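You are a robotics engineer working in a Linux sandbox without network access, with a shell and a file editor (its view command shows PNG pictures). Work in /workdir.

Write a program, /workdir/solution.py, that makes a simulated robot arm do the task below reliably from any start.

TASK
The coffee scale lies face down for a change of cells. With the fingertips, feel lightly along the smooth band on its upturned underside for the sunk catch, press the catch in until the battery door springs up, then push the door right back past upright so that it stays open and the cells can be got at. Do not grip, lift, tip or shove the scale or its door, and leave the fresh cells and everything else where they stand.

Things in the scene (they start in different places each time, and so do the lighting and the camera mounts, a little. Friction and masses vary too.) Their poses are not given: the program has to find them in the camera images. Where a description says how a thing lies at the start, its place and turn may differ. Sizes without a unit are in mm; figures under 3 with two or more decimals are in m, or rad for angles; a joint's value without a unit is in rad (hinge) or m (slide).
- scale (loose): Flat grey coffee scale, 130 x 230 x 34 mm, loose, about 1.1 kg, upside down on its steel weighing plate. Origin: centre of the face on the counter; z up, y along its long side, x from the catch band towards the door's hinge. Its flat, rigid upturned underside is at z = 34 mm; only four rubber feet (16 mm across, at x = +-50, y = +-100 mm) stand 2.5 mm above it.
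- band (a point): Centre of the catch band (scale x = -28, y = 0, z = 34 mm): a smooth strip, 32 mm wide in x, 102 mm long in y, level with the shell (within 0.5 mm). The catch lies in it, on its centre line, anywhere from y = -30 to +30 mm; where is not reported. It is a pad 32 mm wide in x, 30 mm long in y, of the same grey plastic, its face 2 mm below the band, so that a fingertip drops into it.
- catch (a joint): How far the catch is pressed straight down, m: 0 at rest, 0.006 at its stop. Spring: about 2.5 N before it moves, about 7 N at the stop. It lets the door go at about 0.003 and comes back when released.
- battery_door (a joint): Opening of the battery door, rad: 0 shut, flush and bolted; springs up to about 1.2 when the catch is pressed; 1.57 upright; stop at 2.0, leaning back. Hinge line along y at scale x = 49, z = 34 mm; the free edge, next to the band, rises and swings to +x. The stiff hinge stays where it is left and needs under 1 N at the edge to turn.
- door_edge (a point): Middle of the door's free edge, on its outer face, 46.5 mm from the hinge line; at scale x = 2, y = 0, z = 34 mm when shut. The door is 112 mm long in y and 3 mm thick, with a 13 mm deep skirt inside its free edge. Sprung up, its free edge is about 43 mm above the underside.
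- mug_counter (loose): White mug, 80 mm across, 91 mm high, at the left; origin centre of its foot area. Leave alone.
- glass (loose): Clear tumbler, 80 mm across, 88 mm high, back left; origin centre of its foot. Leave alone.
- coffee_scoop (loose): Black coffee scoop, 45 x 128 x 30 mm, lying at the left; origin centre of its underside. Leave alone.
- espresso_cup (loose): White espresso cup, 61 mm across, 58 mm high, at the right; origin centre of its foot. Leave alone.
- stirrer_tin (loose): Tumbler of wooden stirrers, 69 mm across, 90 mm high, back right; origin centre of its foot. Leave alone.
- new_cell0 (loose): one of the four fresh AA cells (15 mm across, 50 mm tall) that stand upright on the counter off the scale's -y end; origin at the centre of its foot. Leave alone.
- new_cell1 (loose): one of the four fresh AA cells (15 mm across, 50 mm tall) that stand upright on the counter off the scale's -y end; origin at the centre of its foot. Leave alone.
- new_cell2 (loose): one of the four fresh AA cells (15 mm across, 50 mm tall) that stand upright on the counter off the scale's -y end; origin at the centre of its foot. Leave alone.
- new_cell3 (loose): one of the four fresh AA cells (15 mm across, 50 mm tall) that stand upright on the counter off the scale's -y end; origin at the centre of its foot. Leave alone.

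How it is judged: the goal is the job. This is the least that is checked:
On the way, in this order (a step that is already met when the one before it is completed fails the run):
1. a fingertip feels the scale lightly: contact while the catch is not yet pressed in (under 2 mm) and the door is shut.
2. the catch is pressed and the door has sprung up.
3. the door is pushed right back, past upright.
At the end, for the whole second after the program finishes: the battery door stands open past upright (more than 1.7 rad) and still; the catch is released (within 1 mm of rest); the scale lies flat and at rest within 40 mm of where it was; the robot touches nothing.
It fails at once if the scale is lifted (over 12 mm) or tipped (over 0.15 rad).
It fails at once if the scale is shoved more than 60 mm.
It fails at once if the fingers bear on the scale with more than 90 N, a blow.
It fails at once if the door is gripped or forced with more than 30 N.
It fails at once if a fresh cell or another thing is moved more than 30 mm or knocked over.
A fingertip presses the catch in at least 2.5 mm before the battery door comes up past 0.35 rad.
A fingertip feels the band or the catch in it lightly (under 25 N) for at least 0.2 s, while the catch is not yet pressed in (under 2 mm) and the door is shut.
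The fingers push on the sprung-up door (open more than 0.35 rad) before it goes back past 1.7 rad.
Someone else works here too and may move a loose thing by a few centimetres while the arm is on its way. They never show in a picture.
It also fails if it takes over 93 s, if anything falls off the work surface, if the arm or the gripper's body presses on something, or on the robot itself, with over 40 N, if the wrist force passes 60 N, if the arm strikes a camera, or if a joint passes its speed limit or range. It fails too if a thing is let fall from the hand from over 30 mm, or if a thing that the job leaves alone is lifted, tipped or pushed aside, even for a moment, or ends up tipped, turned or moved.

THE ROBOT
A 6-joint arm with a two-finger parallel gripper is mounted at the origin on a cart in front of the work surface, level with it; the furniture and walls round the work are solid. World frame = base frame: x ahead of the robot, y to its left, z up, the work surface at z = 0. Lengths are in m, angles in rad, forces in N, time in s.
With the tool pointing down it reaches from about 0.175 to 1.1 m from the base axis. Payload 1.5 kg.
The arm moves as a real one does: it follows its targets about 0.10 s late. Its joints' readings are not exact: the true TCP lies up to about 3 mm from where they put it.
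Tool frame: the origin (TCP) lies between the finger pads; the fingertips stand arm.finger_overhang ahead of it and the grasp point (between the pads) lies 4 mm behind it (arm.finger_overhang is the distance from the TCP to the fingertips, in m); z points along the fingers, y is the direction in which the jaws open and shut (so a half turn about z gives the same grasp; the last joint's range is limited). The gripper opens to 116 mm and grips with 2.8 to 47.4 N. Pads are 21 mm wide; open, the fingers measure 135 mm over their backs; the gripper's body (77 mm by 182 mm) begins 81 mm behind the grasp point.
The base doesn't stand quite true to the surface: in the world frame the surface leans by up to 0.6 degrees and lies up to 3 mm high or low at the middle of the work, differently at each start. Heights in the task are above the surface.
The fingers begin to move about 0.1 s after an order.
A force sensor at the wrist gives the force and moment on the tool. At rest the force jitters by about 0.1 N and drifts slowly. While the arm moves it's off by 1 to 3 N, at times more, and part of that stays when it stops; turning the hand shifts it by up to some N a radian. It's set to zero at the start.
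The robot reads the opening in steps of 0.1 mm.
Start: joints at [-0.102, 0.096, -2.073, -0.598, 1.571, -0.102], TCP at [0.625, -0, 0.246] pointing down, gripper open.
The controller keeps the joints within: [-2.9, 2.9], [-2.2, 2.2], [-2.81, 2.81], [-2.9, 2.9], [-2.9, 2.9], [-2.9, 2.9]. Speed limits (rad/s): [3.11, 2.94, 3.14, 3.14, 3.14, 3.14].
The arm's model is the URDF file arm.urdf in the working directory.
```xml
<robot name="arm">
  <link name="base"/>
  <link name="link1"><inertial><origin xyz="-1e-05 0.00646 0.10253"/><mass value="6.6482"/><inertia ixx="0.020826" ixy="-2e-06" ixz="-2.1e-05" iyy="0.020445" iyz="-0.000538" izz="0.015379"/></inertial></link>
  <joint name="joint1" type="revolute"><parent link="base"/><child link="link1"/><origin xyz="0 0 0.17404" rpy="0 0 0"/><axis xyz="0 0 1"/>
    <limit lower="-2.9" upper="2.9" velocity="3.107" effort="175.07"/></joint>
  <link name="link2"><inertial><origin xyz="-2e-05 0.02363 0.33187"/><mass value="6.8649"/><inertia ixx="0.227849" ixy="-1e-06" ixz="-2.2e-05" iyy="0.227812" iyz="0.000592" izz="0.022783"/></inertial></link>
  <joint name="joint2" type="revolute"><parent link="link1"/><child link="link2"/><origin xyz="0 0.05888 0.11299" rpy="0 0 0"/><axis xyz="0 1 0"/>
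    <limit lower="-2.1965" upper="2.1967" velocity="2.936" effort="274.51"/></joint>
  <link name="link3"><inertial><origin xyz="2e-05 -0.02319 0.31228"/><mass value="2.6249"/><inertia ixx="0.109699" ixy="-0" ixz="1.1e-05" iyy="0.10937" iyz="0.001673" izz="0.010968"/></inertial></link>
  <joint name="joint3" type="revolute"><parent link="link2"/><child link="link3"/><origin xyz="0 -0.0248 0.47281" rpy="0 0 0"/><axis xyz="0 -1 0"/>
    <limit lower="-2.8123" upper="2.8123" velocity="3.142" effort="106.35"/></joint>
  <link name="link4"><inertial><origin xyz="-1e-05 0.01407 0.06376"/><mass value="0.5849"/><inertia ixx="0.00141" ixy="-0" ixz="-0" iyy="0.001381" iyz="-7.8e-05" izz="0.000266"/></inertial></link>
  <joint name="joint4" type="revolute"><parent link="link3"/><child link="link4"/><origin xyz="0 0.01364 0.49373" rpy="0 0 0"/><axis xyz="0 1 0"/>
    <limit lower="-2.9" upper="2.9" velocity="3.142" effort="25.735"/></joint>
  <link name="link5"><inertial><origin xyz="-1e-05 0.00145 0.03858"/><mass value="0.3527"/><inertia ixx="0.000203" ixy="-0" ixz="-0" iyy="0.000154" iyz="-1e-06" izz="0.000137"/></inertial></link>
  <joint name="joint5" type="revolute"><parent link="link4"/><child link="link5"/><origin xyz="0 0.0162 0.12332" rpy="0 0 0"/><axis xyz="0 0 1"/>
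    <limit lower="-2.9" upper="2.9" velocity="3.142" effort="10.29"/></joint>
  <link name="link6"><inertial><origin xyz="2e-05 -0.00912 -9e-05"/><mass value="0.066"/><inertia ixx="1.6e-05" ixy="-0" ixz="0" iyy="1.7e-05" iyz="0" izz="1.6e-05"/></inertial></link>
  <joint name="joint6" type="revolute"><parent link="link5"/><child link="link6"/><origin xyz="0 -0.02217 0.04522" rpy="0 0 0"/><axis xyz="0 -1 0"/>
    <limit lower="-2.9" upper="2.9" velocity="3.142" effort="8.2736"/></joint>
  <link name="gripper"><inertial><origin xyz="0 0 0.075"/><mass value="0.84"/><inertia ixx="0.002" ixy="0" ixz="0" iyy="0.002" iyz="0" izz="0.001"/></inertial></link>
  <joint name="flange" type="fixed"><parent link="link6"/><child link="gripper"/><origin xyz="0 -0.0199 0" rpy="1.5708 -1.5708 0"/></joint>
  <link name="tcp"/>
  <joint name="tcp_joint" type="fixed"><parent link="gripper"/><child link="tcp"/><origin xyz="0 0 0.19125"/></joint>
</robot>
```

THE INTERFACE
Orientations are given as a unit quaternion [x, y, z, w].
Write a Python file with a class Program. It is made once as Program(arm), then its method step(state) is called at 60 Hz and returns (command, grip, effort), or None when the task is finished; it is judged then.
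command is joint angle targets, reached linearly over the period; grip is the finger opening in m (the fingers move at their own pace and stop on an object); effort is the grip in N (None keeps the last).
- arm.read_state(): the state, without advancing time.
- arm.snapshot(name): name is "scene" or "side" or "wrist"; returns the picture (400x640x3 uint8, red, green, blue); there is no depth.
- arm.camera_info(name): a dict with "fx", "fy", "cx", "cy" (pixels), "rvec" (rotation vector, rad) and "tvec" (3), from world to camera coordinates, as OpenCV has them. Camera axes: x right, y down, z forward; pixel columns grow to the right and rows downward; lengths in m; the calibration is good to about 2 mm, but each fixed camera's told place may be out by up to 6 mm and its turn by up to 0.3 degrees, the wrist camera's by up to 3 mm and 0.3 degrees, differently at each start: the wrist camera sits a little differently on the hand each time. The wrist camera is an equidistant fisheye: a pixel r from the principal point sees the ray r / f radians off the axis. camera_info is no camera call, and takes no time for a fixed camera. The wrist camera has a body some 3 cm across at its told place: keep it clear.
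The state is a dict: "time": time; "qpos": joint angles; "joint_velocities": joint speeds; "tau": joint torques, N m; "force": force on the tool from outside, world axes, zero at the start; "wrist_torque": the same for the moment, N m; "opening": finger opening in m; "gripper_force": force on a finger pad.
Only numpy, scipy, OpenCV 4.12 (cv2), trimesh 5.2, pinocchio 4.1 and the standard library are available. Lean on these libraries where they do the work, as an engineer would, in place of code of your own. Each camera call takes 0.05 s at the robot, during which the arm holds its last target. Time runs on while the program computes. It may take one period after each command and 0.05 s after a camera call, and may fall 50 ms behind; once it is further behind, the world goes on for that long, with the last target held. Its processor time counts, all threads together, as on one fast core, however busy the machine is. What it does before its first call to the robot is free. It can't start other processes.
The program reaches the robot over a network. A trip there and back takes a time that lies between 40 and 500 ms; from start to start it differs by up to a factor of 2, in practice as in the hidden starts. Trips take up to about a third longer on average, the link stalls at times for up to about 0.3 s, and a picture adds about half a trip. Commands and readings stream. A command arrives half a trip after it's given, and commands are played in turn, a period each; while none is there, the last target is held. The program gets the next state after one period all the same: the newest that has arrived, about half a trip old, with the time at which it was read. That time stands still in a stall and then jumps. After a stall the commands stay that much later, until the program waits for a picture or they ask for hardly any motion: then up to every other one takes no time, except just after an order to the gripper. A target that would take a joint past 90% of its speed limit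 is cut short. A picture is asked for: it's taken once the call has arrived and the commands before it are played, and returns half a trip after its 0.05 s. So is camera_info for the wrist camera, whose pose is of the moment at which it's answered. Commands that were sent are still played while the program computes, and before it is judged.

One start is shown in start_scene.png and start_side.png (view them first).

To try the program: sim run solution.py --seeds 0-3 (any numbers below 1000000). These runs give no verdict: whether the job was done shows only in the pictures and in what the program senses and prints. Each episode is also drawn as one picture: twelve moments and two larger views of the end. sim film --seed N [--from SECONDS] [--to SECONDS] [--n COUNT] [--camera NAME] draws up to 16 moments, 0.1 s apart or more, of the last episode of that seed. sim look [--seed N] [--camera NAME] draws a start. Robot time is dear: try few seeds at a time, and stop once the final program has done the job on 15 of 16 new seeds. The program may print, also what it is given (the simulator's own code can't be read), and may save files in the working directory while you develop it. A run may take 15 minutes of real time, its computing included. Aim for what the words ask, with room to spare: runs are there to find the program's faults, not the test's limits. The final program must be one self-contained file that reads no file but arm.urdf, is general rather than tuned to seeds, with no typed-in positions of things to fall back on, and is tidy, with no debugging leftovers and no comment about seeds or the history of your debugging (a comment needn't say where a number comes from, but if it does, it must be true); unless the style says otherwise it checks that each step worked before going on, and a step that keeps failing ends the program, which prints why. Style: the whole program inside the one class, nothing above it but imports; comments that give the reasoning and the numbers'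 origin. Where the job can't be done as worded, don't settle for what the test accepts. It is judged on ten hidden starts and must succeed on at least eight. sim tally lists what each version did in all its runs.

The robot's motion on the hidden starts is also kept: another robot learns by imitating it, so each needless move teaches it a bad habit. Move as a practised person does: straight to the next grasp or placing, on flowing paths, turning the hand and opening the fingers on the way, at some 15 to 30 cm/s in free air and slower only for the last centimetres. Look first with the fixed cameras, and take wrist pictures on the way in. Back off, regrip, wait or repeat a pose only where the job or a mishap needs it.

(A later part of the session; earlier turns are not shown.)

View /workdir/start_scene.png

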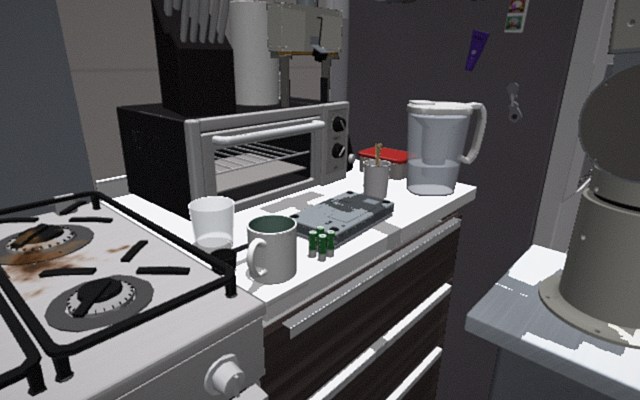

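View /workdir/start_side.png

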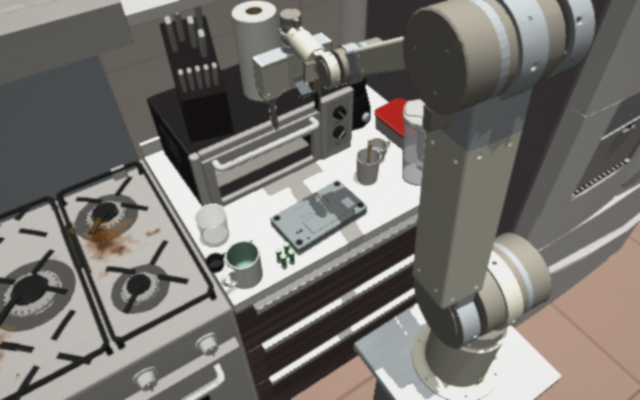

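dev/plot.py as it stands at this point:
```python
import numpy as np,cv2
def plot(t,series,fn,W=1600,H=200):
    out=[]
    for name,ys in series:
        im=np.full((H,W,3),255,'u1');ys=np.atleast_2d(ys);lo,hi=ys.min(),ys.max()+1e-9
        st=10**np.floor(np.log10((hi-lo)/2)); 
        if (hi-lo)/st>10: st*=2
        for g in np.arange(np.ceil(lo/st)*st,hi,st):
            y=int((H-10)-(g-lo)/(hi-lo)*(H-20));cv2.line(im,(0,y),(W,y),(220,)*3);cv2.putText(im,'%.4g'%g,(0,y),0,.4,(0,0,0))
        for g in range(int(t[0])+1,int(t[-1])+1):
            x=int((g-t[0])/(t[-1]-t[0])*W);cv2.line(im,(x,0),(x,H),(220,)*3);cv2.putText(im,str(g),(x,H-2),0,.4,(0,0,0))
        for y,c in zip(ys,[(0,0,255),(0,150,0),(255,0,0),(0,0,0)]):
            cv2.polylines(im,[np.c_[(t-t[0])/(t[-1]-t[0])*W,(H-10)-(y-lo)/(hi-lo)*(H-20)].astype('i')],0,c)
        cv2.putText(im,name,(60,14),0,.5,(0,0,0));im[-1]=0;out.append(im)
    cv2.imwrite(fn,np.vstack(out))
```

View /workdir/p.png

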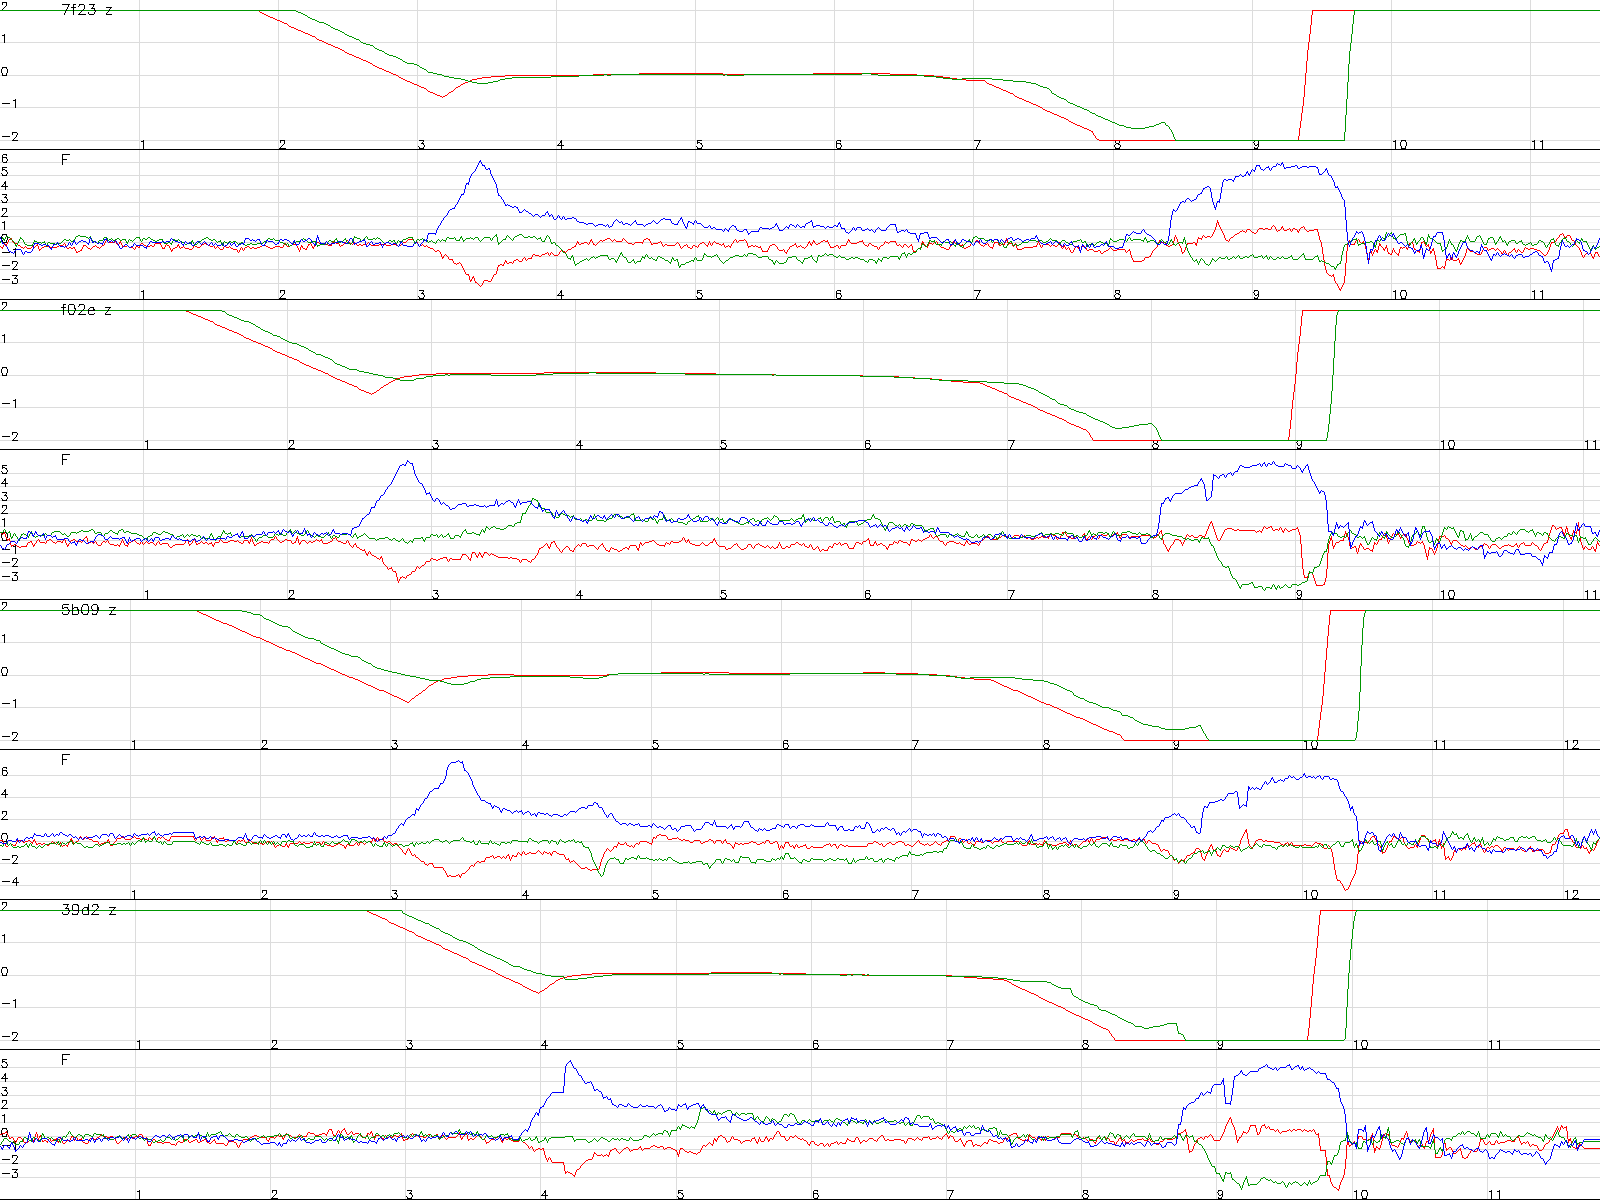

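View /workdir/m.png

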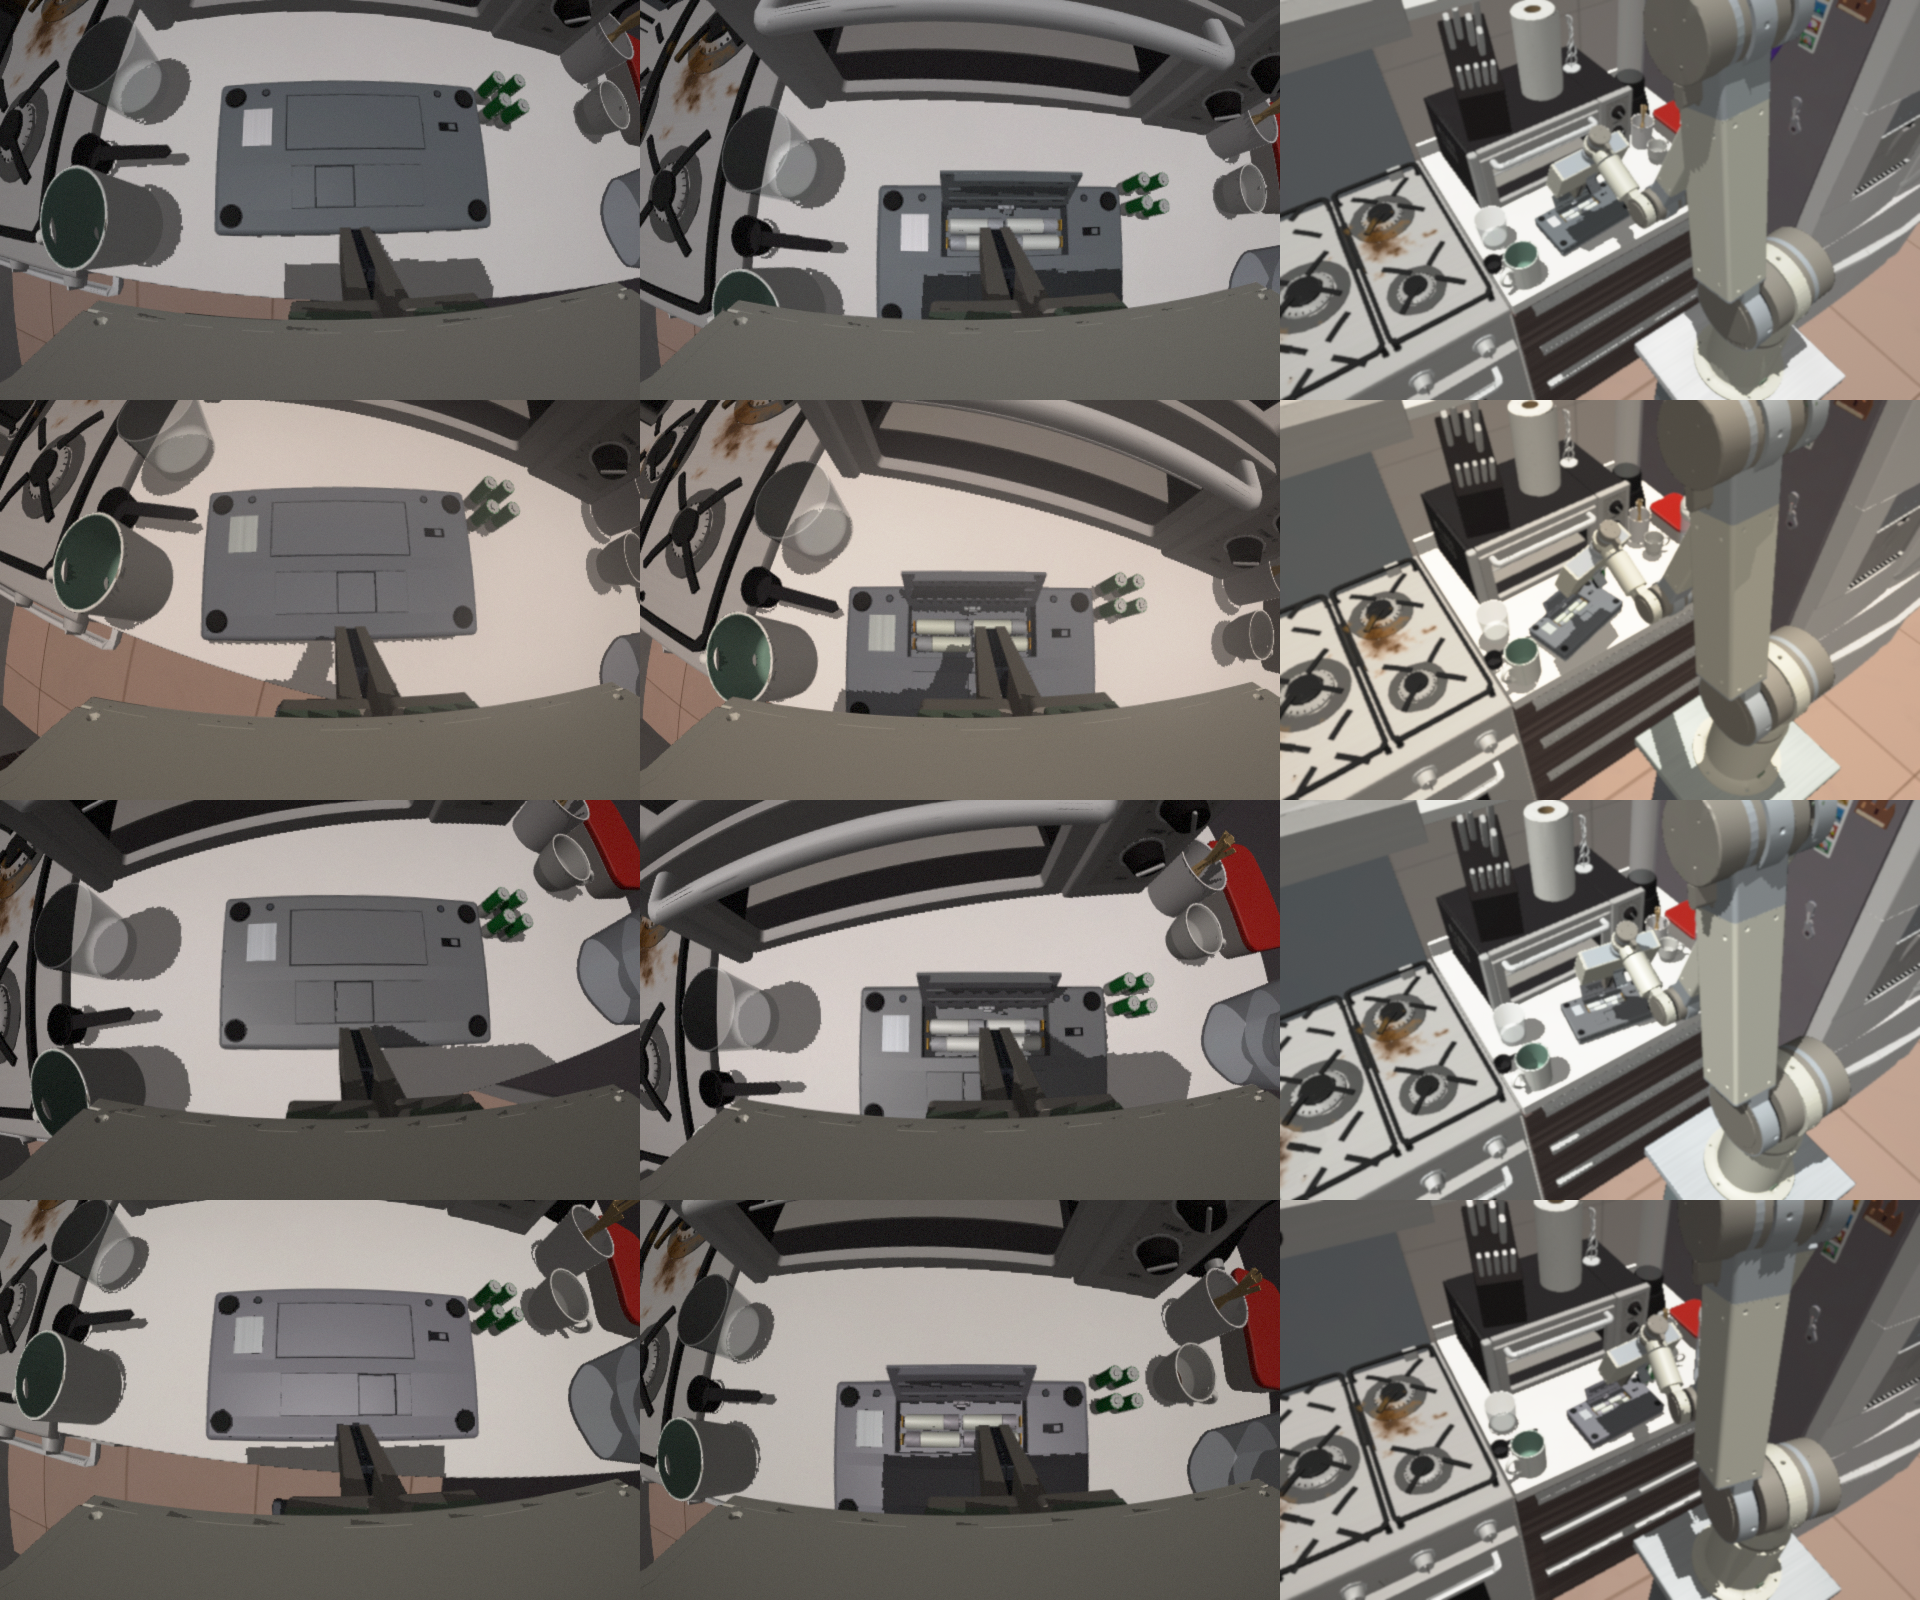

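```bash
cd /workdir; cat > dev/v4.py <<'E'
import pickle,sys,numpy as np,cv2
from plot import plot
P=[]
for k in sys.argv[1:]:
    log,pics,inf=pickle.load(open('dev/log/%s.pkl'%k,'rb'))
    i=[l['tag'] for l in log].index('press');L=log[i-110:i+130]
    g=lambda k:np.array([l[k] for l in L]).T
    t=np.arange(len(L))/60
    plot(t,[(k+' tip',np.clip((g('tip')-log[i]['cmd'][:3,None])*1e3,-6,3)),('F',g('force'))],'p.png',H=200);P.append(cv2.imread('p.png'))
cv2.imwrite('p.png',np.vstack(P))
E
python3 dev/v4.py 7f23 f02e 5b09 39d2
```

View /workdir/p.png

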